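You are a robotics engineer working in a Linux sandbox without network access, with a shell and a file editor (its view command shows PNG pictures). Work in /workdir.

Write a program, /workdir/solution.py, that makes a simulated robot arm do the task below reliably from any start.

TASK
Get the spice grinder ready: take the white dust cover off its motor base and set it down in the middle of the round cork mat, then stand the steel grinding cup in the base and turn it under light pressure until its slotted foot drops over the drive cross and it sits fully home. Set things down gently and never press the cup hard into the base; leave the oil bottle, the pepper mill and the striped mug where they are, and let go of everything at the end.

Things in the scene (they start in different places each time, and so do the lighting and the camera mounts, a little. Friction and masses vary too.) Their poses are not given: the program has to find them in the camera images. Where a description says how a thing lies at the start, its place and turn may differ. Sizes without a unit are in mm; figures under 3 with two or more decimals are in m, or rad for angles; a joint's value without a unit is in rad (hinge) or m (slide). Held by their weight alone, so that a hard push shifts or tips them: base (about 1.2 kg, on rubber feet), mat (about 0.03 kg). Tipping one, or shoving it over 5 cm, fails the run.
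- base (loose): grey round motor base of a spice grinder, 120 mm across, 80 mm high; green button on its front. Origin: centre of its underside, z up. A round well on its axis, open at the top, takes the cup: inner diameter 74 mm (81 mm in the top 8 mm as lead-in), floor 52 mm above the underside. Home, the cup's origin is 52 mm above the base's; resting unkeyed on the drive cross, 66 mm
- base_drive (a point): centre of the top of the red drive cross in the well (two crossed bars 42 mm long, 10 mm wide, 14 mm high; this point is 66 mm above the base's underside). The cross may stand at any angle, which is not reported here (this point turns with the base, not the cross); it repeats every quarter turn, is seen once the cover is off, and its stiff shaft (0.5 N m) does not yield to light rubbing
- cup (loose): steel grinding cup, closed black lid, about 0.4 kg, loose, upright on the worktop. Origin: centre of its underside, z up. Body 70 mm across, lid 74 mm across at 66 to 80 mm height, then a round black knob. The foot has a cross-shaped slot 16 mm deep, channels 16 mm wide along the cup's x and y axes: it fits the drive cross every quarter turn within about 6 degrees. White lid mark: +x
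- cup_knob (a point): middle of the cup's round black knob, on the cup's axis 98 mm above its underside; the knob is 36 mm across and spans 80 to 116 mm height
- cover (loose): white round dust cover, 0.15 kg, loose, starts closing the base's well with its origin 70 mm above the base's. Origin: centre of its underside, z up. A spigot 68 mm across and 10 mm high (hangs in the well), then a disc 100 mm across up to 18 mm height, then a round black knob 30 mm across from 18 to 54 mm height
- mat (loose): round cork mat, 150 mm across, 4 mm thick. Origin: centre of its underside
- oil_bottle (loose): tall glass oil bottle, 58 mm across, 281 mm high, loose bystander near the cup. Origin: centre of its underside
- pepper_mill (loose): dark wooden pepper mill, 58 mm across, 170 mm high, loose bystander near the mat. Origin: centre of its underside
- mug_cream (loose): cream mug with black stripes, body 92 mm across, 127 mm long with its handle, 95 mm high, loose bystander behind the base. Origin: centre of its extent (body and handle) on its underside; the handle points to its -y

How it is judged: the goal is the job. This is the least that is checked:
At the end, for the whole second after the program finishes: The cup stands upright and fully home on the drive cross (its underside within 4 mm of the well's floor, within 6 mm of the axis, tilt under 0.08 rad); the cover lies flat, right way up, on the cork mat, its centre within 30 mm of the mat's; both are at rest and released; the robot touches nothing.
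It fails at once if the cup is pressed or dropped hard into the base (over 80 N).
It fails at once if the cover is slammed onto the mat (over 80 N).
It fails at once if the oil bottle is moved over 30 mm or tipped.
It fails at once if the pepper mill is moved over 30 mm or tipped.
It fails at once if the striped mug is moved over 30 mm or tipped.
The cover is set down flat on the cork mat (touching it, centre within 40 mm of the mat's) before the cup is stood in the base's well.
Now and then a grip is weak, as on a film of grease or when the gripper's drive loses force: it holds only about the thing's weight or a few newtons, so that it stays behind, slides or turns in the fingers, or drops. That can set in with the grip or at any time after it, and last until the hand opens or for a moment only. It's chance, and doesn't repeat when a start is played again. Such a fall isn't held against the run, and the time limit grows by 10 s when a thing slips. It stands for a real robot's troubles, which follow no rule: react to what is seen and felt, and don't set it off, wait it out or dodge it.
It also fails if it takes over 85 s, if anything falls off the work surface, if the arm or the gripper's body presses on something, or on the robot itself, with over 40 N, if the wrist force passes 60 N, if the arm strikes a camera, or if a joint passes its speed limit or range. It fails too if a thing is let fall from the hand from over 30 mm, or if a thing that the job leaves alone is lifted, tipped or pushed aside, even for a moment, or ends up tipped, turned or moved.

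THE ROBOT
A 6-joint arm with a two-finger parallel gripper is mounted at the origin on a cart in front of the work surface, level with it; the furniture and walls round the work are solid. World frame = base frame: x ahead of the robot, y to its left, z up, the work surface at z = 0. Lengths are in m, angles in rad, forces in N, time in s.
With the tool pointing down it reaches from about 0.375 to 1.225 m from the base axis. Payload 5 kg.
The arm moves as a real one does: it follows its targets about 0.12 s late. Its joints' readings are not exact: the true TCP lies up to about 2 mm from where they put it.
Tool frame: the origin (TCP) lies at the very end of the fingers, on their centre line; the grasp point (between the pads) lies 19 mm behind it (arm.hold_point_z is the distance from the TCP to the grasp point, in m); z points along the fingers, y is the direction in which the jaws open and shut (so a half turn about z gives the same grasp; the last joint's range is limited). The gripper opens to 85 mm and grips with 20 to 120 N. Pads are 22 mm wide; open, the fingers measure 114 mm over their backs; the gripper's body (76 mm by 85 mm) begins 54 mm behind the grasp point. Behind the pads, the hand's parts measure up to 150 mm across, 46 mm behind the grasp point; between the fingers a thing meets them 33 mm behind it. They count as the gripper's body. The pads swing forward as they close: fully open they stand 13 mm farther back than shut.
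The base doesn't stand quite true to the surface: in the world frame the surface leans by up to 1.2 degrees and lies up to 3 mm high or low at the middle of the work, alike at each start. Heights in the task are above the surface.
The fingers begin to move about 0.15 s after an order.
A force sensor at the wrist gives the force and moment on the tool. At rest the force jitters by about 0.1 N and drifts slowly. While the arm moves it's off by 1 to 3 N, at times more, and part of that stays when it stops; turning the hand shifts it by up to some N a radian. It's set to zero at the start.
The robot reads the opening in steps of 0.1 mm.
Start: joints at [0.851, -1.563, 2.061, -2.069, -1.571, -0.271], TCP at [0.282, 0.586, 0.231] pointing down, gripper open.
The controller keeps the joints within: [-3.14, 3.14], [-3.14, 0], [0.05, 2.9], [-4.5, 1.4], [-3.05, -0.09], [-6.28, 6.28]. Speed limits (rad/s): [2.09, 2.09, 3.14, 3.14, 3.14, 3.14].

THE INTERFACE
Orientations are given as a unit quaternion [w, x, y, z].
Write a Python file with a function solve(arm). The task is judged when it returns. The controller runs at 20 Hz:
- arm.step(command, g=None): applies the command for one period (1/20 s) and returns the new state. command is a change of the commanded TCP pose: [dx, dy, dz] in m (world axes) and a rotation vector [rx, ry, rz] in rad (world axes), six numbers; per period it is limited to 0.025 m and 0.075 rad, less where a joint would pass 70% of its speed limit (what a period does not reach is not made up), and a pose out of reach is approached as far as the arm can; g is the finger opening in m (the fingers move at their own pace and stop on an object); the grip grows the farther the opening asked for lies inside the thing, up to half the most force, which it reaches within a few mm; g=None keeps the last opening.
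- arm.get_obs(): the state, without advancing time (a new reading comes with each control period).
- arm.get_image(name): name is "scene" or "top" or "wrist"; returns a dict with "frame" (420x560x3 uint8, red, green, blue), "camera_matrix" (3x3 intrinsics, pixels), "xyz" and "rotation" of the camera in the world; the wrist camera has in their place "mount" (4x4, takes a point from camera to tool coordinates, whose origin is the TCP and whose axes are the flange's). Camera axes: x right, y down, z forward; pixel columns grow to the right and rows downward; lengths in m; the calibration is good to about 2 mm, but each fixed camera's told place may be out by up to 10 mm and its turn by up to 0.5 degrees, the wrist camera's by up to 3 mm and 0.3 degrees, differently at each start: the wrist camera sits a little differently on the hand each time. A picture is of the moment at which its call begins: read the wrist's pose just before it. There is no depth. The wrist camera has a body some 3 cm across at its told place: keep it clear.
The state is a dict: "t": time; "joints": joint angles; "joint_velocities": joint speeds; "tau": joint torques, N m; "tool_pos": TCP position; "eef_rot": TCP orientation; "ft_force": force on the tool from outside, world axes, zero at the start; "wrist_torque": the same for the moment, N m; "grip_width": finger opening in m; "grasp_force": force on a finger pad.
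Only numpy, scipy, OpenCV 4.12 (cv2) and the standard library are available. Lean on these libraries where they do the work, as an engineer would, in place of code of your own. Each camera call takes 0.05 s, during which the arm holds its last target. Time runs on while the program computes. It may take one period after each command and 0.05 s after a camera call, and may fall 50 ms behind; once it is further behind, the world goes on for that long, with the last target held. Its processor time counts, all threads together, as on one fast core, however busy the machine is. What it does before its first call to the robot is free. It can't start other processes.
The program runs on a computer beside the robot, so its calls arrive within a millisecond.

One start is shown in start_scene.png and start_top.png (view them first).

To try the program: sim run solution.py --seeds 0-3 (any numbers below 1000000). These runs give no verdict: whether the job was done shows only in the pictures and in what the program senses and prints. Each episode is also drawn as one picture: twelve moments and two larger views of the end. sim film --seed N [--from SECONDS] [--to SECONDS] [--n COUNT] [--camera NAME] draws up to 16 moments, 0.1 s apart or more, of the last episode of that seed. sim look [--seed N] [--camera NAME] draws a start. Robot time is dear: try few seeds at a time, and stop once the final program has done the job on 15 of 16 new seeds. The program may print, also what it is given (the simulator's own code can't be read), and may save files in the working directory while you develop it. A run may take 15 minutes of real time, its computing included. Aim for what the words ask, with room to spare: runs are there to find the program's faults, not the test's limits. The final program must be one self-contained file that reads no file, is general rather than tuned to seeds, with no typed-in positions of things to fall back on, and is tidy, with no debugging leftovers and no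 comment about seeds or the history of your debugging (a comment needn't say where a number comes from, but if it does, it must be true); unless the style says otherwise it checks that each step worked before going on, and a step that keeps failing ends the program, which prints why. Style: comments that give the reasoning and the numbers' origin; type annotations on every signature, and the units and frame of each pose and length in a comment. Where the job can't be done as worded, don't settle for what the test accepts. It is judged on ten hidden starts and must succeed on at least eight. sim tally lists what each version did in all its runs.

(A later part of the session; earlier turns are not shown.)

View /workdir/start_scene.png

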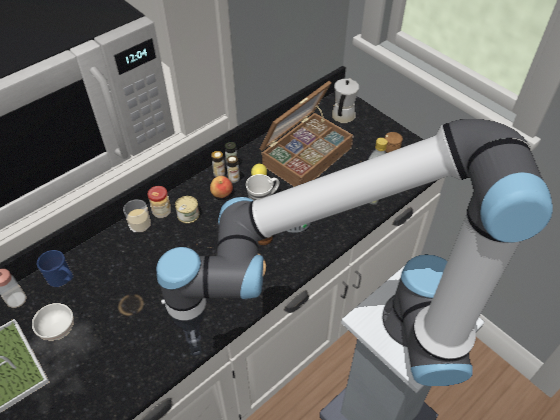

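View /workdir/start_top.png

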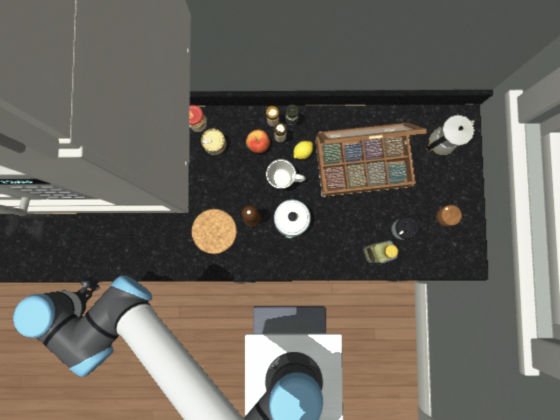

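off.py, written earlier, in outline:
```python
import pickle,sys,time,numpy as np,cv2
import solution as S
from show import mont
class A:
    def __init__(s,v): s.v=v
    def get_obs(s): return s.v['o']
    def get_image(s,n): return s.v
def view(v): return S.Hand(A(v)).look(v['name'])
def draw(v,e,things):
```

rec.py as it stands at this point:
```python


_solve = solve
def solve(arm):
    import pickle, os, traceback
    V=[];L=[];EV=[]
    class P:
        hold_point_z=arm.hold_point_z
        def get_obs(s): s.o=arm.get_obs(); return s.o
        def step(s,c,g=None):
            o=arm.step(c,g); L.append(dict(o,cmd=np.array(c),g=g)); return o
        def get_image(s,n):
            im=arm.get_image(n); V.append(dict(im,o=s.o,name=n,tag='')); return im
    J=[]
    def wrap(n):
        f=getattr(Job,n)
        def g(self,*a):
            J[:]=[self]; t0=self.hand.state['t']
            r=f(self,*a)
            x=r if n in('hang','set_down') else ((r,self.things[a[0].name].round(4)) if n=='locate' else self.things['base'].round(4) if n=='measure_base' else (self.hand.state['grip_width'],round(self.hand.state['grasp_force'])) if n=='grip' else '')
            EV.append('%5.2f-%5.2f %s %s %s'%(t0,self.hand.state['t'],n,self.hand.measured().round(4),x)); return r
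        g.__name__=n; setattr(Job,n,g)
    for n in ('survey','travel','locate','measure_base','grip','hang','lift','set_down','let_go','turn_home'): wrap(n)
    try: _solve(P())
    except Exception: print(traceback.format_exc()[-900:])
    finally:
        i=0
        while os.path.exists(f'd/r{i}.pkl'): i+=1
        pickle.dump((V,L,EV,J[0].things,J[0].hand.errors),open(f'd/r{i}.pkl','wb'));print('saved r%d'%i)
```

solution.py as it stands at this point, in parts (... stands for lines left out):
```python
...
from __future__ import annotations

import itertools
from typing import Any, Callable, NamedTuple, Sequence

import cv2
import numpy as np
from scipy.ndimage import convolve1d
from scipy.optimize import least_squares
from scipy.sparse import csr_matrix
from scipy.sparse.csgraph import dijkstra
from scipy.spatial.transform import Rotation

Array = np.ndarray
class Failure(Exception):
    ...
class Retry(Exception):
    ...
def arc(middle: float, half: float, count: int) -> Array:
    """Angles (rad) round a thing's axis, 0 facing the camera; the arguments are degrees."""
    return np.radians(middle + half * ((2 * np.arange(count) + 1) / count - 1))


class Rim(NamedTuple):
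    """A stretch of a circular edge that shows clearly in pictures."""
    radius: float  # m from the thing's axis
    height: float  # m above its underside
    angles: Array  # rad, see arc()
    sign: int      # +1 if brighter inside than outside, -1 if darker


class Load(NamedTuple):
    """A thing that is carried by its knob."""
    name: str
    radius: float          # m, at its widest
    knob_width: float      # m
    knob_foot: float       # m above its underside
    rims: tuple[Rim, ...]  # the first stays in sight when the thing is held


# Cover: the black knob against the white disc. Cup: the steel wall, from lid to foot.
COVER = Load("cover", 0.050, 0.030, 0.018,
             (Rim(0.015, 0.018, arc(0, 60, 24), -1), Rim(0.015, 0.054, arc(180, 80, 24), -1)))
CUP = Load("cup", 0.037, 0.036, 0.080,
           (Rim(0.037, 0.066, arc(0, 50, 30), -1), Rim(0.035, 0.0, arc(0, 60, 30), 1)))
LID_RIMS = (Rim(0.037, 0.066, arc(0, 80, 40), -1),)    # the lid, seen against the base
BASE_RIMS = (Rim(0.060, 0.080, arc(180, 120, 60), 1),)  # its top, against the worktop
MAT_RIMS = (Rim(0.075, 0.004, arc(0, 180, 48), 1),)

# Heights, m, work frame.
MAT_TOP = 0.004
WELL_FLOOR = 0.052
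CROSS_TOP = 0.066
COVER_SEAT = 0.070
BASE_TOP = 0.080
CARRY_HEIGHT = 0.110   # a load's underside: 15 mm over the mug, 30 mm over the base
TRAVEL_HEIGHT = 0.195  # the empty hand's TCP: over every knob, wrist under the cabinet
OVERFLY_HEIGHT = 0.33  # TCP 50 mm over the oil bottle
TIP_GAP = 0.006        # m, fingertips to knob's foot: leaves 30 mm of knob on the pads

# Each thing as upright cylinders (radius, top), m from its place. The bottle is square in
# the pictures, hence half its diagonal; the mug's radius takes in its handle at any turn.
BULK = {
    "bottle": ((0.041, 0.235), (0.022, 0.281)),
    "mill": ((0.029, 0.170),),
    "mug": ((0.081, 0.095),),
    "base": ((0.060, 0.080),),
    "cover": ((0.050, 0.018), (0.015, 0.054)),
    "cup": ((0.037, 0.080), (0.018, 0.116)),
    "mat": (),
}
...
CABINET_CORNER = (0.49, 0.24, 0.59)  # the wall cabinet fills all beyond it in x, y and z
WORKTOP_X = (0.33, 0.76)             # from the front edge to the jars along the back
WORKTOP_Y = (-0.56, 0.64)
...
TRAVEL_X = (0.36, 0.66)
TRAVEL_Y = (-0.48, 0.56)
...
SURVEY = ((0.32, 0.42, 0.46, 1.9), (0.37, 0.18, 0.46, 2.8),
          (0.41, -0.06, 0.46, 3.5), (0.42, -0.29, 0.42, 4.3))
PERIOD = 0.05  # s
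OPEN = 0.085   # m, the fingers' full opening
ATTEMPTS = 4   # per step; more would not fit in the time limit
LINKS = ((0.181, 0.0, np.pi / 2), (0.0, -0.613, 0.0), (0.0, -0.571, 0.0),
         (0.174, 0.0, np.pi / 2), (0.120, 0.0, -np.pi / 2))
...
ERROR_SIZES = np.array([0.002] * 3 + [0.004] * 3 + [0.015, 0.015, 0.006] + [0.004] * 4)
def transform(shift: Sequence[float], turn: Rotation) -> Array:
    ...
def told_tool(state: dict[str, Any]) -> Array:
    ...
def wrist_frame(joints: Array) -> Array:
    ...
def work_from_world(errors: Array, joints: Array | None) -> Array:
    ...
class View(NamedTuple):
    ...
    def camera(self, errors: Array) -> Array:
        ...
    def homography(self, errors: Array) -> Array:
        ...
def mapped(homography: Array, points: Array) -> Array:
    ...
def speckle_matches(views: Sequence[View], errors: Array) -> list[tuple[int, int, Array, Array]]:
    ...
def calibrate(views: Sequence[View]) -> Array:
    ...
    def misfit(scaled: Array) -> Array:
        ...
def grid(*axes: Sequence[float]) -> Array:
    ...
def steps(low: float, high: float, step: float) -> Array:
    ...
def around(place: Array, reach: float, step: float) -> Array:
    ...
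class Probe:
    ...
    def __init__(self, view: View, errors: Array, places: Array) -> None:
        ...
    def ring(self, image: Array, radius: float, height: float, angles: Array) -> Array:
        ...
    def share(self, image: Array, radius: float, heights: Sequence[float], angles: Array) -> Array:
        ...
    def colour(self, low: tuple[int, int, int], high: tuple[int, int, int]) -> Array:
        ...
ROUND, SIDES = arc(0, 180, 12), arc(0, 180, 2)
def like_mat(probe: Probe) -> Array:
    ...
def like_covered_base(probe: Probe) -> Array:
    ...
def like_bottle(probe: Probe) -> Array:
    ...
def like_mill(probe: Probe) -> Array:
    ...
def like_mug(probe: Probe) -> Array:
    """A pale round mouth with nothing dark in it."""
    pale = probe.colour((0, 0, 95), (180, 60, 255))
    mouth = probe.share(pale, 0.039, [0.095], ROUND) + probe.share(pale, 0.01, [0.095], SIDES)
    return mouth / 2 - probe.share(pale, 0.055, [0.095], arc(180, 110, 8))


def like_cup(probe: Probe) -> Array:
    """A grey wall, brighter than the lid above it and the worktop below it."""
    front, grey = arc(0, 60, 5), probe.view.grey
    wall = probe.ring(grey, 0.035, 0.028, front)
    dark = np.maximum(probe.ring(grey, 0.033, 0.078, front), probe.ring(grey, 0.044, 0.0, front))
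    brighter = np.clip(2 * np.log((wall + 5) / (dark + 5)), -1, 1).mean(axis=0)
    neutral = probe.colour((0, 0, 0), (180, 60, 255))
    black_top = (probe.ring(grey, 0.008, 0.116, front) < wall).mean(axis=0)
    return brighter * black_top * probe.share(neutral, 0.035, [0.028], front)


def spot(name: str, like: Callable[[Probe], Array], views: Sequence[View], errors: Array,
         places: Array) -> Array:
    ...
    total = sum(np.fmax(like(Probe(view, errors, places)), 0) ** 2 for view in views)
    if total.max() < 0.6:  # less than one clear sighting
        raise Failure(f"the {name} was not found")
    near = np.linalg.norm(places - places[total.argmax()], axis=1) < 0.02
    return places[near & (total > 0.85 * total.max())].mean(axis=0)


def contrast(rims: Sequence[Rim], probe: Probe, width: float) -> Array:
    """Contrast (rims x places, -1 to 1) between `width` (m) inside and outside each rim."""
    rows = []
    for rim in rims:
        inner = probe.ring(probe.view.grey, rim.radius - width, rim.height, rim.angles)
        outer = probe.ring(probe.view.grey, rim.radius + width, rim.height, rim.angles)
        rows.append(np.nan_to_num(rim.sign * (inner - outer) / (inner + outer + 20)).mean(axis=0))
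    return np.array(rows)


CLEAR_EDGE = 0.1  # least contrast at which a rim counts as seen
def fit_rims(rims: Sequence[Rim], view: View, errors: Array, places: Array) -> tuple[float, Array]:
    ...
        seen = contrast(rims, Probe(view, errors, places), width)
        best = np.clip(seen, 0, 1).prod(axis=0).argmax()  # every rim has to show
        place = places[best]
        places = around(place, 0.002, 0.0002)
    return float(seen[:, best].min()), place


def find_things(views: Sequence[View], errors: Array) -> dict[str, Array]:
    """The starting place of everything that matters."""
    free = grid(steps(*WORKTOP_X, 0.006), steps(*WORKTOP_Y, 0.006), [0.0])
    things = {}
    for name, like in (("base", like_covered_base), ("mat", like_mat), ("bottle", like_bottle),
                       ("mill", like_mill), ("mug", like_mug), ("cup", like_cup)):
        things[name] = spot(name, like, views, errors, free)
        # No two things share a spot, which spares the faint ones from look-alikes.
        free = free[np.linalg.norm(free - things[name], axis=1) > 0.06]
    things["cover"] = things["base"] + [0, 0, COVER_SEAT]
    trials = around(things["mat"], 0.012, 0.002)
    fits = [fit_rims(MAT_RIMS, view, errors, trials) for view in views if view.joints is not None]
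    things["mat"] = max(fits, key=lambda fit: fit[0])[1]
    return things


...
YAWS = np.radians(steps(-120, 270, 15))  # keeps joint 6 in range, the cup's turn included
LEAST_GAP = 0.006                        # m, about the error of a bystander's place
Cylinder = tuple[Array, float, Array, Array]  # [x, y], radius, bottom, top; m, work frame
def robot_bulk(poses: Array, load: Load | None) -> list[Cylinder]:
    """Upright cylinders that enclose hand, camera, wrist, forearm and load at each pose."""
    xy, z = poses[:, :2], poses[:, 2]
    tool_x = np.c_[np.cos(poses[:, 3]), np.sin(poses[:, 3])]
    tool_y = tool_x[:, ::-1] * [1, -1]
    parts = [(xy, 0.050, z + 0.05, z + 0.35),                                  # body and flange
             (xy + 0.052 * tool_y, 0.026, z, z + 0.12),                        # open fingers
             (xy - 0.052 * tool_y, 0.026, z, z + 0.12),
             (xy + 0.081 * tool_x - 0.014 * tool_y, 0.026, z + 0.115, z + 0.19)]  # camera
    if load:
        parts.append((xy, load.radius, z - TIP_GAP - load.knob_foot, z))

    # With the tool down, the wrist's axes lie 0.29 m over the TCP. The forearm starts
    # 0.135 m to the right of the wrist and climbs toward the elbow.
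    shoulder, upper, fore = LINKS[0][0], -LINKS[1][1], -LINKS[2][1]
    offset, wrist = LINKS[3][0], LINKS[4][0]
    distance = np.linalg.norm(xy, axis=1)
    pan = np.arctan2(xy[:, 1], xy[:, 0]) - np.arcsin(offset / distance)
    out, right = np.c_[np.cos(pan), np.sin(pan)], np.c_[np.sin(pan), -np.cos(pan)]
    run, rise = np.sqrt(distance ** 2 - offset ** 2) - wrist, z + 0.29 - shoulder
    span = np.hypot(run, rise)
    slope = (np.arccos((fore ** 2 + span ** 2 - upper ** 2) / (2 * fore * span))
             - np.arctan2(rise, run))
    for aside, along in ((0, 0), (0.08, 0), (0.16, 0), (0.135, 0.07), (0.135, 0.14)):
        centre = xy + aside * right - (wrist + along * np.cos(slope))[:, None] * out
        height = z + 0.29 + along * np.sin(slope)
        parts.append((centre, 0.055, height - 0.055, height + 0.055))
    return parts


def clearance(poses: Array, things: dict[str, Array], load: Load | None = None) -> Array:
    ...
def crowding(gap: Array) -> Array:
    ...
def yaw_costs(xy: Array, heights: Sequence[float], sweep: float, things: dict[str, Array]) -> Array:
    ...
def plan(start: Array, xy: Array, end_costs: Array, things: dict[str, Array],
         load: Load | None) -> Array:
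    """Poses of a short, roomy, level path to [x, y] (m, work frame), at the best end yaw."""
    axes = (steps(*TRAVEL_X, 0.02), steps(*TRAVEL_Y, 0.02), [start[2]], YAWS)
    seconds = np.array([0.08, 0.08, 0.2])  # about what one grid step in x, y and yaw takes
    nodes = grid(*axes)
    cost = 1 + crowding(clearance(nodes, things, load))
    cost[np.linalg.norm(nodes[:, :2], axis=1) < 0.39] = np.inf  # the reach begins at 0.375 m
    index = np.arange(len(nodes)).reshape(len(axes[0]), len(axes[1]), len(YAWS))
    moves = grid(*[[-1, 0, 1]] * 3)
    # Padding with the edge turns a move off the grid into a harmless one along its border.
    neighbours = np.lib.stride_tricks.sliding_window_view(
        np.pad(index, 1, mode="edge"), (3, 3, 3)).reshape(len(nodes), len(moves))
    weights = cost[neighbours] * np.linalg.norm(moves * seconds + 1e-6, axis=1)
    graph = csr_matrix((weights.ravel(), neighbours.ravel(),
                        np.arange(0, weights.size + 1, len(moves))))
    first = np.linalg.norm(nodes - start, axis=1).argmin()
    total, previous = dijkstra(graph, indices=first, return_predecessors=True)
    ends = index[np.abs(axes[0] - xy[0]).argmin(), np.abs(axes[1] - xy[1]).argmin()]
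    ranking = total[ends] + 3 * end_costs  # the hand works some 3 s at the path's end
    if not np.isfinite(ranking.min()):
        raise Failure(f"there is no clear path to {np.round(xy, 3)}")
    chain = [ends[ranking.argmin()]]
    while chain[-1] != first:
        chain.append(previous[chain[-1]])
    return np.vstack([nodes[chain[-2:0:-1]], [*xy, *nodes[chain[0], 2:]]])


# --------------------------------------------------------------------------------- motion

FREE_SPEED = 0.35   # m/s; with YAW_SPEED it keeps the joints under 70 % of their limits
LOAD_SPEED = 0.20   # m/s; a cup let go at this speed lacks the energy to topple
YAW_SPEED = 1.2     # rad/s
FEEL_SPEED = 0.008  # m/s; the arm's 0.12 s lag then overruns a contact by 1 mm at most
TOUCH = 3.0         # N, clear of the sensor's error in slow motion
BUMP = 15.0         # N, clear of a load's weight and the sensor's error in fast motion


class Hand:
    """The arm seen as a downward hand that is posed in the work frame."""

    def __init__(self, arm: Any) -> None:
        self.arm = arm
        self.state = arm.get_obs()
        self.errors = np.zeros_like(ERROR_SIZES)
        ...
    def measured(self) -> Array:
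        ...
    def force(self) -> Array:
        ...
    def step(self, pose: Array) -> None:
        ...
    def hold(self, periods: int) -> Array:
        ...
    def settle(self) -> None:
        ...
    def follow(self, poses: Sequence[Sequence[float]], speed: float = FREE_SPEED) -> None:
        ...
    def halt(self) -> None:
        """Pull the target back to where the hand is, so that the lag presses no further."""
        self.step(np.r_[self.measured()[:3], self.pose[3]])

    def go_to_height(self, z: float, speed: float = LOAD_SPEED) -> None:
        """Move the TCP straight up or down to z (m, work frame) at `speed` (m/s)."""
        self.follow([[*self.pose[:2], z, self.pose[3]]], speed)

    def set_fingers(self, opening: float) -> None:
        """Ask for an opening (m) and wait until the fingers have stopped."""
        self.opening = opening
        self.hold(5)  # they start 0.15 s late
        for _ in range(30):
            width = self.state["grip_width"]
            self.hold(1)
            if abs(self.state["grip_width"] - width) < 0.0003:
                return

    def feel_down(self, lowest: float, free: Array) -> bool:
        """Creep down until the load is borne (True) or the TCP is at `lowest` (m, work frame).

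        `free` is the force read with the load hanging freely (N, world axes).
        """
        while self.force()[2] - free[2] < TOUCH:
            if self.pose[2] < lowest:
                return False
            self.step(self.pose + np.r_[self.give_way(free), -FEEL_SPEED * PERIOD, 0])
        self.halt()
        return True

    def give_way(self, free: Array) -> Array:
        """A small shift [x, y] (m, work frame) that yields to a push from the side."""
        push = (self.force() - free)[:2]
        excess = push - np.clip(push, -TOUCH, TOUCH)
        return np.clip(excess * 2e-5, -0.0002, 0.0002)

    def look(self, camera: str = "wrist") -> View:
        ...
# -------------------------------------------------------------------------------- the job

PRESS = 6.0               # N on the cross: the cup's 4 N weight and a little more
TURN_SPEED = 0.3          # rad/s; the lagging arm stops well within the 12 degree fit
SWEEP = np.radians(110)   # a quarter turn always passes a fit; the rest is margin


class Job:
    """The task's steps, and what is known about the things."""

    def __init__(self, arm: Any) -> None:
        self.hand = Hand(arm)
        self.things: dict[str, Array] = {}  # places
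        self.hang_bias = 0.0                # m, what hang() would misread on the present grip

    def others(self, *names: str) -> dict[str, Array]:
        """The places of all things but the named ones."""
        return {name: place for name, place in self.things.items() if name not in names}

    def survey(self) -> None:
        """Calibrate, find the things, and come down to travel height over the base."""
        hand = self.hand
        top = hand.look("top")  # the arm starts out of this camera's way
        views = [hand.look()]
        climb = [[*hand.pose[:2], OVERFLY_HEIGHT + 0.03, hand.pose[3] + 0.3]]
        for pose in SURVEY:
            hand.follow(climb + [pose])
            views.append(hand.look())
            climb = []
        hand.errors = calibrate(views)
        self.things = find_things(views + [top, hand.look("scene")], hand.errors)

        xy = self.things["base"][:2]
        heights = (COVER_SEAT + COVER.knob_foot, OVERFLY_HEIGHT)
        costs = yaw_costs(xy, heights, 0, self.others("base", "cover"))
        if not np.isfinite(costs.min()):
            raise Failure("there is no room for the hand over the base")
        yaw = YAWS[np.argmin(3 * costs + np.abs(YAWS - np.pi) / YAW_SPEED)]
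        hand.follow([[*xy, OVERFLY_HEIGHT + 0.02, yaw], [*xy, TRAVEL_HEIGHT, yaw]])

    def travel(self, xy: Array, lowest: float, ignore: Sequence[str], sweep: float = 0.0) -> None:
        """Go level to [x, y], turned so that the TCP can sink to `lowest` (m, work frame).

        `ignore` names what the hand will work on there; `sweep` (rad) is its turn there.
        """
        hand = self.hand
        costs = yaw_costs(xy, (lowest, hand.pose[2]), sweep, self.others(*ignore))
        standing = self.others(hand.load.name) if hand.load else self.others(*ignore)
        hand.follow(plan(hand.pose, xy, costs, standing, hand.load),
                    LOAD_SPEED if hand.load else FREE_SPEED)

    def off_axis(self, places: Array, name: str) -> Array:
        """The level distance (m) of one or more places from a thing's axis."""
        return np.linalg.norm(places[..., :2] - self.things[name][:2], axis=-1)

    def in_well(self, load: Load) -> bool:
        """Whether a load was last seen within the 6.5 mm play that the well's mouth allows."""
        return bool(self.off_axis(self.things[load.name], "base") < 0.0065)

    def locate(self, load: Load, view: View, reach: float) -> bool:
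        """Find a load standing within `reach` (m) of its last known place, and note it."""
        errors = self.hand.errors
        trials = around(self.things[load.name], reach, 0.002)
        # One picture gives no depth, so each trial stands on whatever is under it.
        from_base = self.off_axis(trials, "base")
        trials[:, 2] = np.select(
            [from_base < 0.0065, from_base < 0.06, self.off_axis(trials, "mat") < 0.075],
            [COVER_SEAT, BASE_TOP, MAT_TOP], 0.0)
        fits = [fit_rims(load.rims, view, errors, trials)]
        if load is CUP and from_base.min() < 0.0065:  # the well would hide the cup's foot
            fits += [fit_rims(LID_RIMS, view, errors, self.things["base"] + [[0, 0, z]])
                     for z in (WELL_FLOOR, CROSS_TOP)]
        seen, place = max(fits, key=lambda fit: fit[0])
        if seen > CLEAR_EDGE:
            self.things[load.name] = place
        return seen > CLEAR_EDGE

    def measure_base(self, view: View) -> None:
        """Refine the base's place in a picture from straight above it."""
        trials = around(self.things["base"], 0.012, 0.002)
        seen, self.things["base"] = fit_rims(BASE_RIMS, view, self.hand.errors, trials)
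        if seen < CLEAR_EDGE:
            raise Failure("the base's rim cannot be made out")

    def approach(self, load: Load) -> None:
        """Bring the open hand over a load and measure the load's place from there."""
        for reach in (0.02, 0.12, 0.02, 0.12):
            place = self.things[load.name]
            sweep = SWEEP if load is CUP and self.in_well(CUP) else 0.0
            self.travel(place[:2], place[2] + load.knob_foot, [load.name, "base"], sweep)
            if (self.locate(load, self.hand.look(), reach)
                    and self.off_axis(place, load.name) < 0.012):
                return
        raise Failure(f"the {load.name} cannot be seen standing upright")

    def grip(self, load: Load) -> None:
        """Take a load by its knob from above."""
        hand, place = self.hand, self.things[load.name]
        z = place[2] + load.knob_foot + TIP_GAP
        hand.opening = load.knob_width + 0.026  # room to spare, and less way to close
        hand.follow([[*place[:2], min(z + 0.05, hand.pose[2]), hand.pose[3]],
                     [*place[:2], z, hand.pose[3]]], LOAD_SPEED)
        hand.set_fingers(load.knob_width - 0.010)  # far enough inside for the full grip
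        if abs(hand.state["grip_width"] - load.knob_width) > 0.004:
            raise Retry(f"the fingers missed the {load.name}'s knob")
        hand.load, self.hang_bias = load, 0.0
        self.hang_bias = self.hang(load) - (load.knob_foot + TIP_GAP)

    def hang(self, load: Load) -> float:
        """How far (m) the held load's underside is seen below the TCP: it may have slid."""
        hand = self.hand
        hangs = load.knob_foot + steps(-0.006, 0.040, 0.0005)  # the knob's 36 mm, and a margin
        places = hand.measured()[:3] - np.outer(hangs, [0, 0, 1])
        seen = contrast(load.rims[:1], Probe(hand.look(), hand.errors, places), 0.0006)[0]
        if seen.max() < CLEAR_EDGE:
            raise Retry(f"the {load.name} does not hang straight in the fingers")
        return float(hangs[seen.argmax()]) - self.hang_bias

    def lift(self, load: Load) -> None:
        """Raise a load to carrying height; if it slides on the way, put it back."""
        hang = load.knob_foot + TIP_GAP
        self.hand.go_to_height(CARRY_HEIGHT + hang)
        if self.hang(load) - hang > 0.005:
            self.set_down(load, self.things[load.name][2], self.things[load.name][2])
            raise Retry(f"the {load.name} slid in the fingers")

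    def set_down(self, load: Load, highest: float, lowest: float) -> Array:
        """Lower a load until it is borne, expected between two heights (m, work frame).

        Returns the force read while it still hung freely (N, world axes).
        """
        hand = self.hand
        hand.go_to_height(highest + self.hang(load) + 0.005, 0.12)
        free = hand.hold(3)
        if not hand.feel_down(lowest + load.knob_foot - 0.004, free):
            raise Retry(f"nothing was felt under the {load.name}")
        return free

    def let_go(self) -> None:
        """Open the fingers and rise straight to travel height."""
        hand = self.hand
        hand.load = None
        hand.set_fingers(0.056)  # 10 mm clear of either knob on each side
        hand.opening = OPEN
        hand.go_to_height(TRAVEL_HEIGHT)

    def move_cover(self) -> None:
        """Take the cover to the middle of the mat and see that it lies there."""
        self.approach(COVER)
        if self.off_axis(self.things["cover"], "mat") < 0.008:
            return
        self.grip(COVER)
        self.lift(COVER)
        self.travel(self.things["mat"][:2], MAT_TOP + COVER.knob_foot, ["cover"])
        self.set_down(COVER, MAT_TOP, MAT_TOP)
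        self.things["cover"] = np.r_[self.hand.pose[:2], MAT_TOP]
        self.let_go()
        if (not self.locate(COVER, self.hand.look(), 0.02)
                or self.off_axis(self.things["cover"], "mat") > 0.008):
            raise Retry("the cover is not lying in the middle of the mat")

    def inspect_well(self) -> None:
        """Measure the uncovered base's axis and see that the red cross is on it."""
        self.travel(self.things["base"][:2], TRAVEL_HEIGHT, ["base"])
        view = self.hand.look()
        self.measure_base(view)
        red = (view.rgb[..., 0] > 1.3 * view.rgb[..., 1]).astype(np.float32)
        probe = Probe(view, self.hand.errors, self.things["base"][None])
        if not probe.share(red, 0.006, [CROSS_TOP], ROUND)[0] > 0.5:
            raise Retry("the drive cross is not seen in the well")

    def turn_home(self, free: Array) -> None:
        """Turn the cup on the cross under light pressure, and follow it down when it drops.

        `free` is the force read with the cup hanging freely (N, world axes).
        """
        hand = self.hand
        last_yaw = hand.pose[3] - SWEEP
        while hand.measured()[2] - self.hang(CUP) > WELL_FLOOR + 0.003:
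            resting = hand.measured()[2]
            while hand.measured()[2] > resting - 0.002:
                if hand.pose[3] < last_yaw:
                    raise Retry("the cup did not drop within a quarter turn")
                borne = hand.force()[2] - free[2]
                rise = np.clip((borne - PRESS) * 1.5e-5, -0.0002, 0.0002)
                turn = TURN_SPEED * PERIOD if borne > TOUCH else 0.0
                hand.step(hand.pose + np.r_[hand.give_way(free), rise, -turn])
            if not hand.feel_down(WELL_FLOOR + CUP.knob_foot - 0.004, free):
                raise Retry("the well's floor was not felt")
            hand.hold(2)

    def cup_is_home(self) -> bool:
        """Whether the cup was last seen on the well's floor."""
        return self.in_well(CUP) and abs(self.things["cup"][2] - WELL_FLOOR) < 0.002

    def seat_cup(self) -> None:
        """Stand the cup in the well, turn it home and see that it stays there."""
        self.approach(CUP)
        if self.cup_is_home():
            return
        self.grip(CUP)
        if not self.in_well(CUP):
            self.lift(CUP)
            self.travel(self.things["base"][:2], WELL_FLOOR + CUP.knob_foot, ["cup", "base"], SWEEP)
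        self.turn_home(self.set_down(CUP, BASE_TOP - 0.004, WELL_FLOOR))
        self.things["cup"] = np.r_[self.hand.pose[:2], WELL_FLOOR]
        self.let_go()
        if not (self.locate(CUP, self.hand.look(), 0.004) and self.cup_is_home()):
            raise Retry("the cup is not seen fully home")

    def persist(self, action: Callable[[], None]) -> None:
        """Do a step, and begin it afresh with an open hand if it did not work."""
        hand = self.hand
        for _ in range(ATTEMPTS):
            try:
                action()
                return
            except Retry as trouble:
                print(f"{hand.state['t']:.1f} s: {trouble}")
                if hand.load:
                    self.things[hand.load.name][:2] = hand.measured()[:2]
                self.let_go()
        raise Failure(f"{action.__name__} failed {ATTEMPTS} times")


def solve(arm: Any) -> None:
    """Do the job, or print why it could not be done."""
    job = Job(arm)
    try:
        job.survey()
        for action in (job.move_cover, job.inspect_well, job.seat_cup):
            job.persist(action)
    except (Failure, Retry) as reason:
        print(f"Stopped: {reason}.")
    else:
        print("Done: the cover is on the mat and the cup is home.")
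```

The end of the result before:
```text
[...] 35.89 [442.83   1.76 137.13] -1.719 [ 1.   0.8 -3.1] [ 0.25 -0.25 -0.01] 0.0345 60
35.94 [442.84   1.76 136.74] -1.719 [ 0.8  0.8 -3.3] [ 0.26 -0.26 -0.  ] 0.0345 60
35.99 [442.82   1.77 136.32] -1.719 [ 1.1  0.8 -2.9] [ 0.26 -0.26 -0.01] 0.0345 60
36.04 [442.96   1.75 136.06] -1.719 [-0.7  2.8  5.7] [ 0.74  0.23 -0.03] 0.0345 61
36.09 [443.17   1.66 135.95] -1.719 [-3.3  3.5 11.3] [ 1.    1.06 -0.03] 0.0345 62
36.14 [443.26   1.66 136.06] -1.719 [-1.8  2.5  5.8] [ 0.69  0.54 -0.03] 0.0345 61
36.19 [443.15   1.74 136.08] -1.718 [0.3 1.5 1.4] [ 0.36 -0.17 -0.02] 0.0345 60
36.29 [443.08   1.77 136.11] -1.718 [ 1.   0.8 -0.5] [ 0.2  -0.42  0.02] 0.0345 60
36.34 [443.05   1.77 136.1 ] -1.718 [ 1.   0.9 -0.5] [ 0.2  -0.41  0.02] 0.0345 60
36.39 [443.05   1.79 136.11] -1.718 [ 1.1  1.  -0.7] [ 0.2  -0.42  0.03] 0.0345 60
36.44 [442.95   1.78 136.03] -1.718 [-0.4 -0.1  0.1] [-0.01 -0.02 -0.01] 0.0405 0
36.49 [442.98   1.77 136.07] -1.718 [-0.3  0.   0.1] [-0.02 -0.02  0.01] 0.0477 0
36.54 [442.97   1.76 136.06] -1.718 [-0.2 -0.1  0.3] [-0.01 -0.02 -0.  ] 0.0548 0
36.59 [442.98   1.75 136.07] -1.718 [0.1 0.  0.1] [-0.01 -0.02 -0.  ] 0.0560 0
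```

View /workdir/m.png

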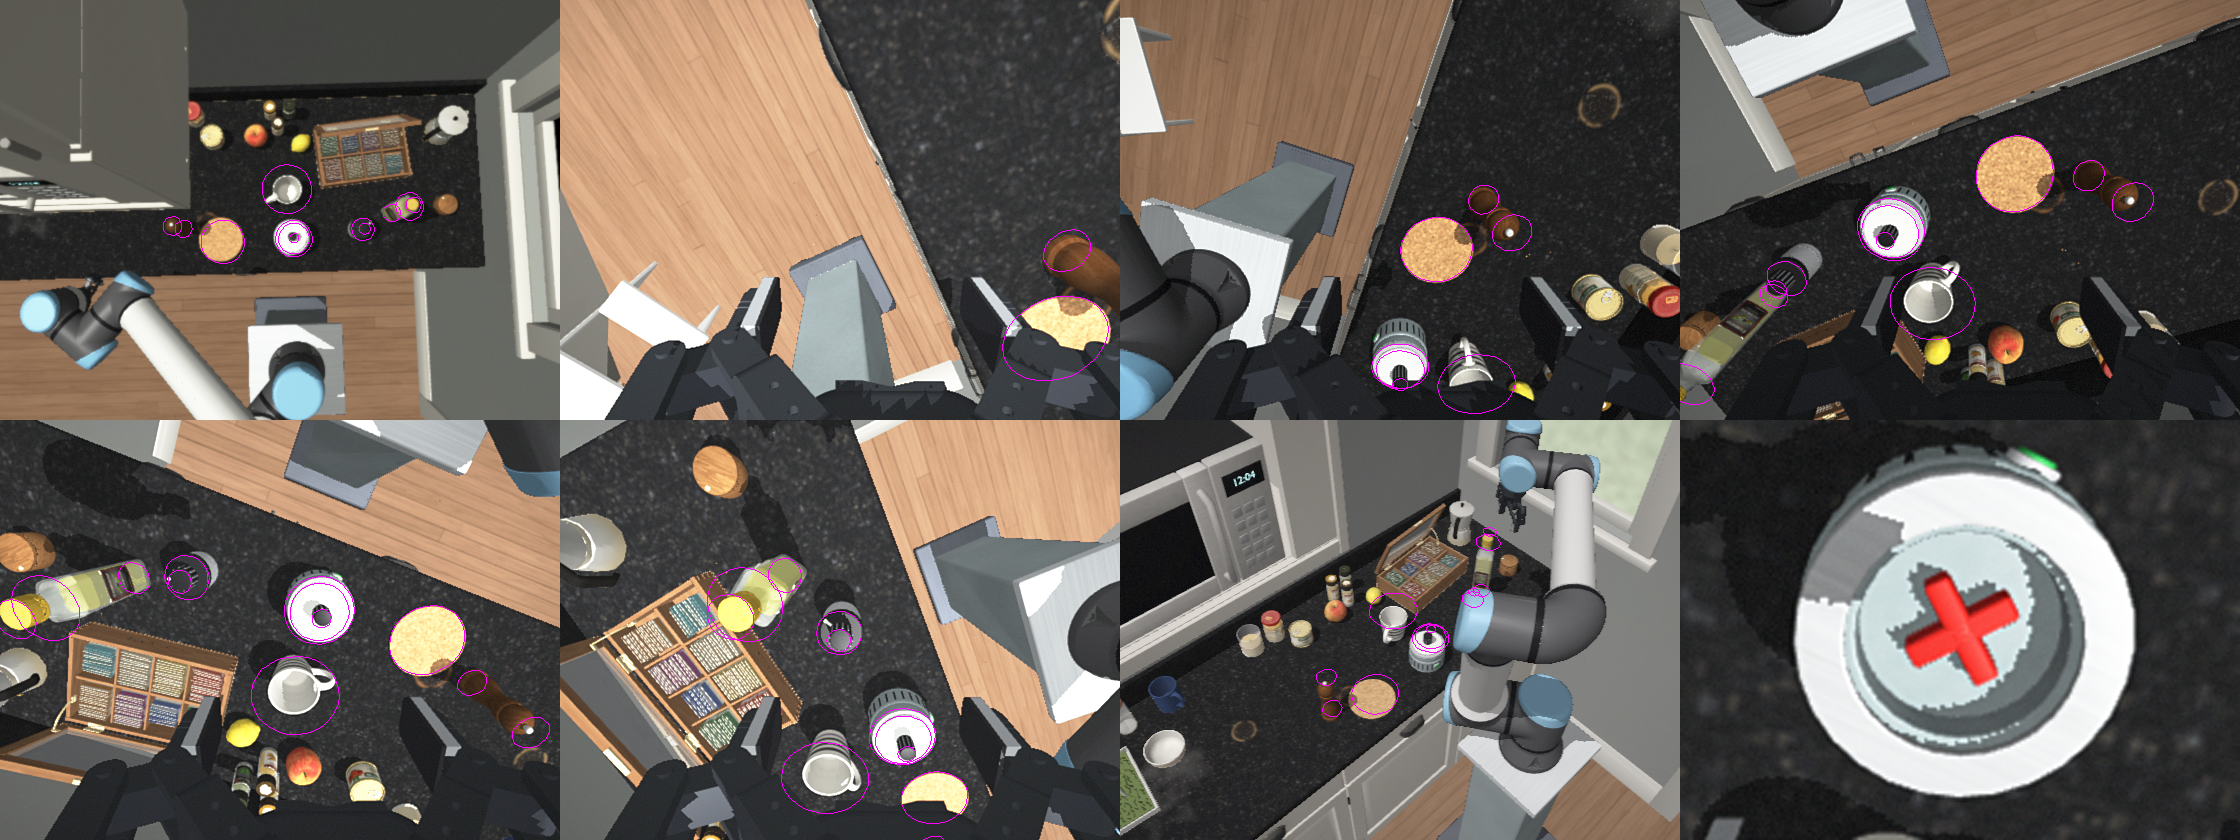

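```bash
cd /workdir; cat > ed.py <<'E'
s=open('solution.py').read()
def rep(a,b):
    global s
    assert s.count(a)==1,(s.count(a),a)
    s=s.replace(a,b)
def between(a,b,new):
    global s
    i=s.index(a);j=s.index(b,i);s=s[:i]+new+s[j:]
def save(): open('solution.py','w').write(s)
E
python3 - <<'E'
from ed import *
between('# Cover: the black knob','# Heights, m','''# The rims' radii were measured in wrist pictures; bevels make them a little under nominal.
# Cover: the black knob against the white disc. Cup: the steel wall, from lid to foot.
COVER = Load("cover", 0.050, 0.030, 0.018,
             (Rim(0.0145, 0.018, arc(0, 60, 24), -1), Rim(0.0142, 0.054, arc(180, 80, 24), -1)))
CUP = Load("cup", 0.037, 0.036, 0.080,
           (Rim(0.0366, 0.066, arc(0, 50, 30), -1), Rim(0.0346, 0.0, arc(0, 60, 30), 1)))
LID_RIM = Rim(0.0366, 0.066, arc(0, 80, 40), -1)    # the lid, seen against the base
BASE_RIM = Rim(0.057, 0.080, arc(180, 130, 60), 1)  # the base's top, against the worktop
MAT_RIM = Rim(0.075, 0.004, arc(0, 180, 48), 1)

''')
rep('''BASE_TOP = 0.080
''','''LEDGE = 0.072          # the flat step at the foot of the well's lead-in
BASE_TOP = 0.080
''')
between('''    pale = probe.colour''','''def like_cup''','''    pale = probe.colour((0, 0, 95), (180, 45, 255))
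    mouth = probe.share(pale, 0.039, [0.095], ROUND) * probe.share(pale, 0.02, [0.095], ROUND)
    return mouth - probe.share(pale, 0.055, [0.095], arc(180, 110, 8))


''')
between('def contrast(','def find_things','''def contrast(rim: Rim, probe: Probe, width: float) -> Array:
    """Contrast (angles x places, -1 to 1) between `width` (m) inside and outside a rim."""
    inner = probe.ring(probe.view.grey, rim.radius - width, rim.height, rim.angles)
    outer = probe.ring(probe.view.grey, rim.radius + width, rim.height, rim.angles)
    return np.nan_to_num(rim.sign * (inner - outer) / (inner + outer + 20))  # 20 damps dark noise


def coverage(contrasts: Array) -> Array:
    """The share of a rim that shows, per place; a shaded edge counts as much as a lit one."""
    return np.tanh(contrasts / 0.1).mean(axis=0)


SEEN = 0.55  # least coverage at which a rim counts as seen


def fit_rim(rim: Rim, view: View, errors: Array, guess: Array, reach: float) -> tuple[float, Array]:
    """Where within `reach` (m) of a guessed place a rim fits best: (coverage, place)."""
    places = around(guess, reach, 0.002)
    rough = places[coverage(contrast(rim, Probe(view, errors, places), 0.002)).argmax()]
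    places = around(rough, 0.003, 0.0002)
    contrasts = contrast(rim, Probe(view, errors, places), 0.001)  # about a pixel each way
    best = contrasts.mean(axis=0).argmax()
    return float(coverage(contrasts)[best]), places[best]


class Sighting(NamedTuple):
    """A load as found in one picture."""
    coverage: float
    place: Array  # taken straight under the knob's middle if the load leans
    lean: float   # rad


def fit_load(load: Load, view: View, errors: Array, square: Array, skew: float) -> Sighting:
    """Find a load among a square of places 2 mm apart, its two rims up to `skew` (m) askew."""
    probe, side = Probe(view, errors, square), round(len(square) ** 0.5)
    first, second = (coverage(contrast(rim, probe, 0.002)).reshape(side, side) for rim in load.rims)
    rough = square[(first + maximum_filter(second, 2 * round(skew / 0.002) + 1)).argmax()]
    seen_a, a = fit_rim(load.rims[0], view, errors, rough, 0.0)
    seen_b, b = fit_rim(load.rims[1], view, errors, rough, skew)
    if np.linalg.norm(b - a) < 0.002:  # upright, as far as the picture can tell
        return Sighting(min(seen_a, seen_b), (a + b) / 2, 0.0)
    slope = (b - a) / (load.rims[1].height - load.rims[0].height)
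    to_knob = load.knob_foot + 0.018 - load.rims[0].height  # both knobs are 36 mm high
    return Sighting(min(seen_a, seen_b), a + slope * to_knob, float(np.linalg.norm(slope)))


''')
between('''    trials = around(things["mat"]''','''    things["mat"] = max''','''    fits = [fit_rim(MAT_RIM, view, errors, things["mat"], 0.012)
            for view in views if view.joints is not None]
''')
rep("import convolve1d","import convolve1d, maximum_filter")
rep('''    axes = (steps(*TRAVEL_X, 0.02), steps(*TRAVEL_Y, 0.02), [start[2]], YAWS)
''','''    cell = 0.02  # m; the grid is shifted by up to half of it so that the goal is a node
    shift = (xy + cell / 2) % cell - cell / 2
    axes = (steps(*TRAVEL_X, cell) + shift[0], steps(*TRAVEL_Y, cell) + shift[1], [start[2]], YAWS)
''')
rep("FEEL_SPEED = 0.008  # m/s; the arm's 0.12 s lag then overruns a contact by 1 mm at most","FEEL_SPEED = 0.004  # m/s; contacts measure up to 30 N/mm, so overrunning one adds some 10 N")
between('''    def set_fingers''','''    def feel_down''','''    def set_fingers(self, opening: float, speed: float) -> None:
        """Go to an opening (m) at `speed` (m/s) and wait until the fingers have stopped."""
        periods = int(abs(opening - self.opening) / speed / PERIOD) + 1
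        for width in np.linspace(self.opening, opening, periods + 1)[1:]:
            self.opening = float(width)
            self.hold(1)
        self.hold(4)  # they follow 0.15 s late
        for _ in range(30):
            width = self.state["grip_width"]
            self.hold(1)
            if abs(self.state["grip_width"] - width) < 0.0003:
                return

''')
rep("return np.clip(excess * 2e-5, -0.0002, 0.0002)","return np.clip(excess * YIELD, -0.0002, 0.0002)")
rep('''fast motion

''','''fast motion
YIELD = 1.5e-5      # m per N and period: about half of what cancels the stiffest contact

''')
between('class Job:','def solve(','''class Job:
    """The task's steps, and what is known about the things."""

    def __init__(self, arm: Any) -> None:
        self.hand = Hand(arm)
        self.things: dict[str, Array] = {}  # places
        self.lost = False     # whether the load being worked on left the hand unplanned
        self.lean = 0.0       # rad, how far it leaned when last seen
        self.hang_bias = 0.0  # m, what hang() would misread on the present grip

    def others(self, *names: str) -> dict[str, Array]:
        """The places of all things but the named ones."""
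        return {name: place for name, place in self.things.items() if name not in names}

    def off_axis(self, places: Array, name: str) -> Array:
        """The level distance (m) of one or more places from a thing's axis."""
        return np.linalg.norm(places[..., :2] - self.things[name][:2], axis=-1)

    def cover_is_placed(self) -> bool:
        """Whether the cover was last seen flat and within 8 mm of the mat's middle."""
        return bool(self.off_axis(self.things["cover"], "mat") < 0.008 and self.lean < 0.1)

    def cup_is_in_well(self) -> bool:
        """Whether the cup was last seen with its foot in the well."""
        return bool(WELL_FLOOR <= self.things["cup"][2] <= CROSS_TOP)

    def cup_is_home(self) -> bool:
        """Whether the cup was last seen on the well's floor."""
        return bool(abs(self.things["cup"][2] - WELL_FLOOR) < 0.001)

    def survey(self) -> None:
        """Calibrate, find the things, and come down to travel height over the base."""
        hand = self.hand
        top = hand.look("top")  # the arm starts out of this camera's way
        views = [hand.look()]
        hand.go_to_height(OVERFLY_HEIGHT, FREE_SPEED)
        for pose in SURVEY:
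            hand.follow([pose])
            views.append(hand.look())
        hand.errors = calibrate(views)
        self.things = find_things(views + [top, hand.look("scene")], hand.errors)

        xy = self.things["base"][:2]
        heights = (COVER_SEAT + COVER.hang, OVERFLY_HEIGHT)
        costs = yaw_costs(xy, heights, 0.0, self.others("base", "cover"))
        if not np.isfinite(costs.min()):
            raise Failure("there is no room for the hand over the base")
        yaw = YAWS[np.argmin(3 * costs + np.abs(YAWS - np.pi) / YAW_SPEED)]
        hand.follow([[*xy, OVERFLY_HEIGHT, yaw], [*xy, TRAVEL_HEIGHT, yaw]])
        self.measure("base", BASE_RIM, hand.look())

    def travel(self, xy: Array, lowest: float, load: Load, sweep: float = 0.0) -> None:
        """Go level to [x, y], turned so that the TCP can sink to `lowest` (m, work frame).

        `load` is what the hand is to work on there and `sweep` (rad) how far it may turn there.
        """
        hand, standing = self.hand, self.others(load.name)
        beside = self.others(load.name, "base") if self.off_axis(xy, "base") < 0.06 else standing
        costs = yaw_costs(xy, (lowest, TRAVEL_HEIGHT), sweep, beside)
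        hand.follow(plan(hand.pose, xy, costs, standing, hand.load),
                    LOAD_SPEED if hand.load else FREE_SPEED)

    def measure(self, name: str, rim: Rim, view: View) -> None:
        """Refine the base's or the mat's place in a picture from straight above it."""
        seen, self.things[name] = fit_rim(rim, view, self.hand.errors, self.things[name], 0.02)
        if seen < SEEN:
            raise Failure(f"the {name}'s rim cannot be made out")

    def locate(self, load: Load, view: View) -> bool:
        """Look for a load near its last known place; if it is seen, note where."""
        errors, base = self.hand.errors, self.things["base"]
        reach, skew = (0.12, 0.012) if self.lost else (0.02, 0.0)  # m; a fall may tilt it
        square = around(self.things[load.name], reach, 0.002)
        # One picture gives no depth, so each trial place stands on whatever is under it.
        from_base = self.off_axis(square, "base")
        square[:, 2] = np.select(
            [from_base < 0.009, from_base < 0.06, self.off_axis(square, "mat") < 0.09],
            [COVER_SEAT, BASE_TOP, MAT_TOP], 0.0)
        sightings = [fit_load(load, view, errors, square, skew)]
        if load is CUP and from_base.min() < 0.009:  # the well would hide the cup's foot
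            for z, play in ((WELL_FLOOR, 0.0), (CROSS_TOP, skew)):
                lid = fit_rim(LID_RIM, view, errors, np.r_[base[:2], z], play)
                sightings.append(Sighting(*lid, 0.0))
        best = max(sightings, key=lambda sighting: sighting.coverage)
        if best.coverage > SEEN:
            self.things[load.name], self.lean = best.place, best.lean
        return best.coverage > SEEN

    def approach(self, load: Load) -> None:
        """Bring the open hand over a load and measure the load's place from there."""
        for _ in range(ATTEMPTS):
            place = self.things[load.name]
            sweep = SWEEP if load is CUP and self.off_axis(place, "base") < 0.02 else 0.0
            self.travel(place[:2], place[2] + load.hang, load, sweep)
            if not self.locate(load, self.hand.look()):
                self.lost = True  # so the next look is wider
            elif self.off_axis(place, load.name) < 0.012 and self.things[load.name][2] >= place[2]:
                self.lost = False
                return
        raise Failure(f"the {load.name} cannot be seen standing upright")

    def grip(self, load: Load) -> None:
        """Take a load by its knob from above."""
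        hand, place = self.hand, self.things[load.name]
        z, yaw = place[2] + load.hang, hand.pose[3]
        hand.opening = load.knob_width + 0.024  # 12 mm to spare on each side
        hand.follow([[*place[:2], min(z + 0.05, hand.pose[2]), yaw], [*place[:2], z, yaw]], 0.12)
        hand.set_fingers(load.knob_width - 0.008, 0.04)  # far enough inside for the full grip
        if abs(hand.state["grip_width"] - load.knob_width) > 0.004:
            raise Retry(f"the fingers missed the {load.name}'s knob")
        hand.load, self.hang_bias = load, 0.0
        self.hang_bias = self.hang(load) - load.hang

    def hang(self, load: Load) -> float:
        """How far (m) the held load's underside is seen below the TCP: it may have slid."""
        hand = self.hand
        hangs = load.hang + steps(-0.020, 0.040, 0.0005)  # the knob's length, and a margin
        places = hand.measured()[:3] - np.outer(hangs, [0, 0, 1])
        contrasts = contrast(load.rims[0], Probe(hand.look(), hand.errors, places), 0.0006)
        best = contrasts.mean(axis=0).argmax()
        if coverage(contrasts)[best] < SEEN / 2:  # a load held a little askew fits only in part
            raise Retry(f"the {load.name} is not seen in the fingers")
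        return float(hangs[best]) - self.hang_bias

    def height(self, load: Load) -> float:
        """The height of the held load's underside (m, work frame)."""
        return float(self.hand.measured()[2]) - self.hang(load)

    def carry(self, load: Load, goal: Array, sweep: float = 0.0) -> None:
        """Lift the gripped load and take it over a place where it may turn by `sweep` (rad)."""
        support = self.things[load.name][2]
        self.hand.go_to_height(CARRY_HEIGHT + load.hang, LOAD_SPEED)
        if self.hang(load) - load.hang > 0.005:
            self.set_down(load, support, support)
            raise Retry(f"the {load.name} slid in the fingers and was put back")
        try:
            self.travel(goal[:2], goal[2] + load.hang, load, sweep)
        except Failure:  # there is no path: do not end with the load in the air
            self.set_down(load, support, support)
            self.let_go()
            raise

    def set_down(self, load: Load, highest: float, lowest: float) -> Array:
        """Lower a load until it is borne, expected between two heights (m, work frame).

        Returns the force read while it still hung freely (N, world axes).
        """
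        hand = self.hand
        # First to where even a slide of the knob's whole length cannot make it touch, then,
        # after a fresh look at how it hangs, to just over the support.
        for gap, speed in ((0.032, LOAD_SPEED), (0.004, 0.06)):
            z = highest + load.radius * self.lean + gap + self.hang(load)
            if z < hand.pose[2]:
                hand.go_to_height(z, speed)
        free = hand.hold(3)
        if not hand.feel_down(lowest + load.knob_foot - 0.004, free):
            raise Retry(f"nothing was felt under the {load.name}")
        return free

    def let_go(self) -> None:
        """Open the fingers and rise straight to travel height."""
        hand = self.hand
        hand.load = None
        hand.set_fingers(0.060, 0.15)  # 12 mm or more clear of either knob on each side
        hand.opening = OPEN
        hand.go_to_height(TRAVEL_HEIGHT, LOAD_SPEED)

    def move_cover(self) -> None:
        """Take the cover to the middle of the mat and see that it lies there."""
        self.approach(COVER)
        if self.cover_is_placed():
            return
        self.grip(COVER)
        goal = self.things["mat"] + [0, 0, MAT_TOP]
        self.carry(COVER, goal)
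        self.set_down(COVER, MAT_TOP, MAT_TOP)
        self.things["cover"] = goal
        self.let_go()
        view = self.hand.look()
        self.measure("mat", MAT_RIM, view)
        if not (self.locate(COVER, view) and self.cover_is_placed()):
            raise Retry("the cover is not seen flat in the middle of the mat")

    def inspect_well(self) -> None:
        """Measure the uncovered base's axis and see that the red cross is on it."""
        self.travel(self.things["base"][:2], TRAVEL_HEIGHT, CUP)
        view = self.hand.look()
        self.measure("base", BASE_RIM, view)
        red = (view.rgb[..., 0] > 1.2 * view.rgb[..., 1]).astype(np.float32)
        probe = Probe(view, self.hand.errors, self.things["base"][None])
        if not probe.share(red, 0.006, [CROSS_TOP], ROUND)[0] > 0.5:
            raise Retry("the drive cross is not seen in the well")

    def enter_well(self) -> Array:
        """Stand the held cup in the well; returns the force as set_down() does."""
        hand = self.hand
        # The ledge does not guide the cup: if it catches, try 2 mm (the play) to each side.
        for nudge in 0.002 * np.array([[0, 0], [1, 0], [-1, 0], [0, 1], [0, -1]]):
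            z, yaw = hand.pose[2:]
            if self.height(CUP) < BASE_TOP:
                z += 0.003
                hand.go_to_height(z, LOAD_SPEED)
            hand.follow([[*(self.things["base"][:2] + nudge), z, yaw]], LOAD_SPEED)
            free = self.set_down(CUP, LEDGE, WELL_FLOOR)
            if self.height(CUP) < (CROSS_TOP + LEDGE) / 2:
                return free
        raise Retry("the cup keeps catching on the well's ledge")

    def turn_home(self, free: Array) -> None:
        """Turn the cup on the cross under light pressure, and follow it down when it drops.

        `free` is the force read with the cup hanging freely (N, world axes).
        """
        hand = self.hand
        last_yaw = hand.pose[3] - SWEEP
        deadline = hand.state["t"] + 2 * SWEEP / TURN_SPEED
        while self.height(CUP) > WELL_FLOOR + 0.003:
            resting = hand.measured()[2]
            while hand.measured()[2] > resting - 0.0015:
                if hand.pose[3] < last_yaw or hand.state["t"] > deadline:
                    raise Retry("the cup did not drop within a quarter turn")
                # Turn only while the cross bears the cup: that ends as the slot lines up.
                borne = hand.force()[2] - free[2]
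                rise = np.clip((borne - PRESS) * YIELD, -0.0002, 0.0002)
                turn = TURN_SPEED * PERIOD if borne > TOUCH else 0.0
                hand.step(hand.pose + np.r_[hand.give_way(free), rise, -turn])
            if not hand.feel_down(WELL_FLOOR + CUP.knob_foot - 0.004, free):
                raise Retry("the well's floor was not felt")
            hand.hold(2)

    def seat_cup(self) -> None:
        """Stand the cup in the well, turn it home and see that it stays there."""
        self.approach(CUP)
        if self.cup_is_home():
            return
        self.grip(CUP)
        goal = self.things["base"] + [0, 0, WELL_FLOOR]
        if not self.cup_is_in_well():
            self.carry(CUP, goal, SWEEP)
        self.turn_home(self.enter_well())
        self.things["cup"] = goal
        self.let_go()
        if not (self.locate(CUP, self.hand.look()) and self.cup_is_home()):
            raise Retry("the cup is not seen fully home")

    def persist(self, action: Callable[[], None]) -> None:
        """Do a step, and begin it afresh with an open hand if it did not work."""
        hand = self.hand
        for _ in range(ATTEMPTS):
            try:
                action()
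                return
            except Retry as trouble:
                print(f"{hand.state['t']:.1f} s: {trouble}")
                if hand.load:
                    self.things[hand.load.name][:2] = hand.measured()[:2]
                    self.lost = True
                self.let_go()
        raise Failure(f"{action.__name__} failed {ATTEMPTS} times")


''')
rep('''in sight when the thing is held
''','''in sight when the thing is held

    @property
    def hang(self) -> float:
        """How far (m) its underside is below the TCP when freshly gripped."""
        return self.knob_foot + TIP_GAP
''')
rep("z - TIP_GAP - load.knob_foot","z - load.hang")
rep("OVERFLY_HEIGHT = 0.33  # TCP 50 mm","OVERFLY_HEIGHT = 0.34  # TCP some 60 mm")
save()
E
sed -i "s/'measure_base','grip','hang','lift'/'measure','grip','height','carry'/; s/self.things\['base'\].round(4) if n=='measure_base'/self.things[a[0]].round(4) if n=='measure'/; s/n in('hang','set_down')/n in('height','set_down')/; s/    V=\[\];L=\[\];EV=\[\]/    V=[];L=[];EV=[];np.set_printoptions(suppress=True,precision=4)/; s/round(4)) if n=='locate'/round(4),self.lean) if n=='locate'/" rec.py
sed -i '/^    R=pickle.load(open(f.d\/c0/,$d' off.py; python3 off.py
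cat > plantest.py <<'E'
# offline: random layouts, ideal lagging arm, smallest modelled gap along the executed paths
from off import *
rng=np.random.default_rng(0)
class H(S.Hand):
    def __init__(s): s.load=None;s.tr=[]
    def force(s): return np.zeros(3)
    def step(s,p): s.pose=np.array(p);s.tr.append(s.pose)
    def settle(s): pass
def pol(c,lo,hi,a0=0,a1=6.283): a=rng.uniform(a0,a1);return c+rng.uniform(lo,hi)*np.array([np.cos(a),np.sin(a),0])
rad=dict(base=.06,mat=.075,cup=.037,bottle=.035,mill=.03,mug=.05)
res=[];n=0
while n<300:
    b=np.array([rng.uniform(.43,.58),rng.uniform(-.06,.14),0]);sg=rng.choice([-1,1])
    cup=np.array([rng.uniform(.37,.63),b[1]+sg*rng.uniform(.15,.55),0]);mat=np.array([rng.uniform(.39,.6),b[1]-sg*rng.uniform(.15,.5),0])
    th=dict(base=b,cup=cup,mat=mat,bottle=pol(cup,.11,.15),mill=pol(mat,.115,.16),mug=pol(b,.13,.19,-.6,.6))
    if any(np.linalg.norm(th[a]-th[c])<rad[a]+rad[c]+.02 for a in th for c in th if a<c) or any(p[0]<.37 or p[0]>.75 for p in th.values()) or abs(cup[1])>.46 or abs(mat[1])>.42 or np.linalg.norm(th['bottle']-b)<.125: continue
    n+=1;J=S.Job.__new__(S.Job);J.hand=h=H();J.things=th;th['cover']=b+[0,0,.07]
    try:
        c=S.yaw_costs(b[:2],(.094,.34),0,J.others('base','cover'));assert np.isfinite(c.min())
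        h.pose=np.r_[b[:2],0,S.YAWS[np.argmin(3*c+abs(S.YAWS-np.pi)/1.2)]];g=[];T=0
        for k,(z,ld,xy,lo,w,sw) in enumerate(((.134,S.COVER,mat,.028,S.COVER,0),(.195,None,b,.195,S.CUP,0),(.195,None,cup,.086,S.CUP,0),(.196,S.CUP,b,.138,S.CUP,S.SWEEP))):
            h.pose[2]=z;h.load=ld;h.tr=[];J.travel(xy[:2],lo,w,sw);tr=np.array(h.tr)
            for i in range(1,len(tr)): tr[i]=tr[i-1]+.4*(tr[i]-tr[i-1])
            g.append(S.clearance(tr,J.others(w.name),ld).min());T+=len(tr)*.05;th['cover']=mat+[0,0,.004]
        res.append(g+[T])
    except (S.Failure,AssertionError) as e: print(k,e,{k:v[:2].round(3) for k,v in th.items()})
print(np.percentile(res,[0,1,5,50,100],axis=0))
E
python3 plantest.py
```

```text
0 0.11 0.17 0.03 18 base(0.544,0.050) 1.8/0.4@0.73,0.07  mat(0.481,-0.236) 2.1/0.9@0.68,-0.15  bottle(0.411,0.415) 2.9/0.7@0.73,-0.02  mill(0.560,-0.332) 1.8/1.0@0.46,-0.14  mug(0.678,0.091) 1.6/0.2@0.55,0.11  cup(0.534,0.410) 1.2/0.5@0.59,0.00  
1 0.11 0.15 0.02 19 base(0.544,0.030) 2.8/0.4@0.71,0.05  mat(0.416,-0.304) 3.2/0.8@0.68,-0.14  bottle(0.511,0.507) 2.4/0.7@0.73,-0.03  mill(0.507,-0.210) 3.0/0.6@0.54,-0.51  mug(0.694,0.048) 1.2/0.2@0.50,0.08  cup(0.435,0.406) 2.7/0.4@0.76,-0.50  
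2 0.09 0.14 0.02 11 base(0.450,0.001) 3.9/0.4@0.63,0.02  mat(0.449,0.244) 4.1/0.7@0.76,-0.06  bottle(0.519,-0.332) 1.9/0.7@0.74,-0.03  mill(0.494,0.377) 3.0/0.5@0.71,-0.16  mug(0.610,0.014) 3.0/0.2@0.42,0.06  cup(0.474,-0.224) 2.9/0.4@0.62,0.09  
3 0.12 0.16 0.02 11 base(0.570,0.004) 2.5/0.3@0.61,-0.03  mat(0.446,-0.242) 2.6/0.7@0.43,-0.19  bottle(0.457,0.312) 2.7/0.7@0.72,-0.03  mill(0.492,-0.119) 3.6/0.8@0.70,-0.16  mug(0.741,0.034) 2.2/0.3@0.64,-0.06  cup(0.564,0.232) 1.8/0.4@0.61,-0.04  
4 0.10 0.16 0.02 24 base(0.528,-0.002) 2.6/0.4@0.58,-0.02  mat(0.463,-0.255) 2.5/0.7@0.68,-0.14  bottle(0.519,0.133) 2.5/0.7@0.74,-0.03  mill(0.506,-0.128) 2.8/0.5@0.71,-0.17  mug(0.675,0.061) 0.8/0.2@0.58,0.54  cup(0.572,0.252) 1.0/0.3@0.60,0.05  
5 0.11 0.17 0.02 31 base(0.502,0.011) 3.0/0.5@0.68,0.02  mat(0.424,0.285) 4.0/0.7@0.54,-0.52  bottle(0.480,-0.274) 2.6/0.7@0.73,-0.03  mill(0.501,0.175) 4.2/0.6@0.70,-0.16  mug(0.636,0.022) 2.7/0.2@0.46,0.05  cup(0.408,-0.380) 2.0/0.4@0.67,-0.03  
6 0.10 0.16 0.02 34 base(0.509,0.084) 3.1/0.3@0.53,0.15  mat(0.562,0.290) 2.3/0.9@0.76,-0.07  bottle(0.465,-0.322) 2.5/0.7@0.71,-0.03  mill(0.663,0.352) 2.0/0.7@0.52,-0.49  mug(0.651,0.097) 2.0/0.2@0.38,-0.39  cup(0.431,-0.456) 2.2/0.4@0.71,-0.33  
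2 there is no clear path to [0.624 0.417] {'base': array([0.553, 0.105]), 'cup': array([0.624, 0.417]), 'mat': array([ 0.472, -0.354]), 'bottle': array([0.539, 0.539]), 'mill': array([ 0.591, -0.437]), 'mug': array([0.676, 0.17 ]), 'cover': array([ 0.472, -0.354])}
2 there is no clear path to [0.594 0.455] {'base': array([ 0.55, -0.01]), 'cup': array([0.594, 0.455]), 'mat': array([ 0.407, -0.231]), 'bottle': array([0.491, 0.53 ]), 'mill': array([ 0.485, -0.364]), 'mug': array([0.666, 0.069]), 'cover': array([ 0.407, -0.231])}
[[ 0.0099  0.0124  0.0124  0.0099  4.65  ]
 [ 0.015   0.0124  0.0124  0.0115  5.197 ]
 [ 0.015   0.0171  0.0129  0.0117  5.6   ]
 [ 0.0277  0.045   0.0374  0.0268  7.55  ]
 [ 0.03    0.0801  0.0624  0.03   11.6   ]]
```

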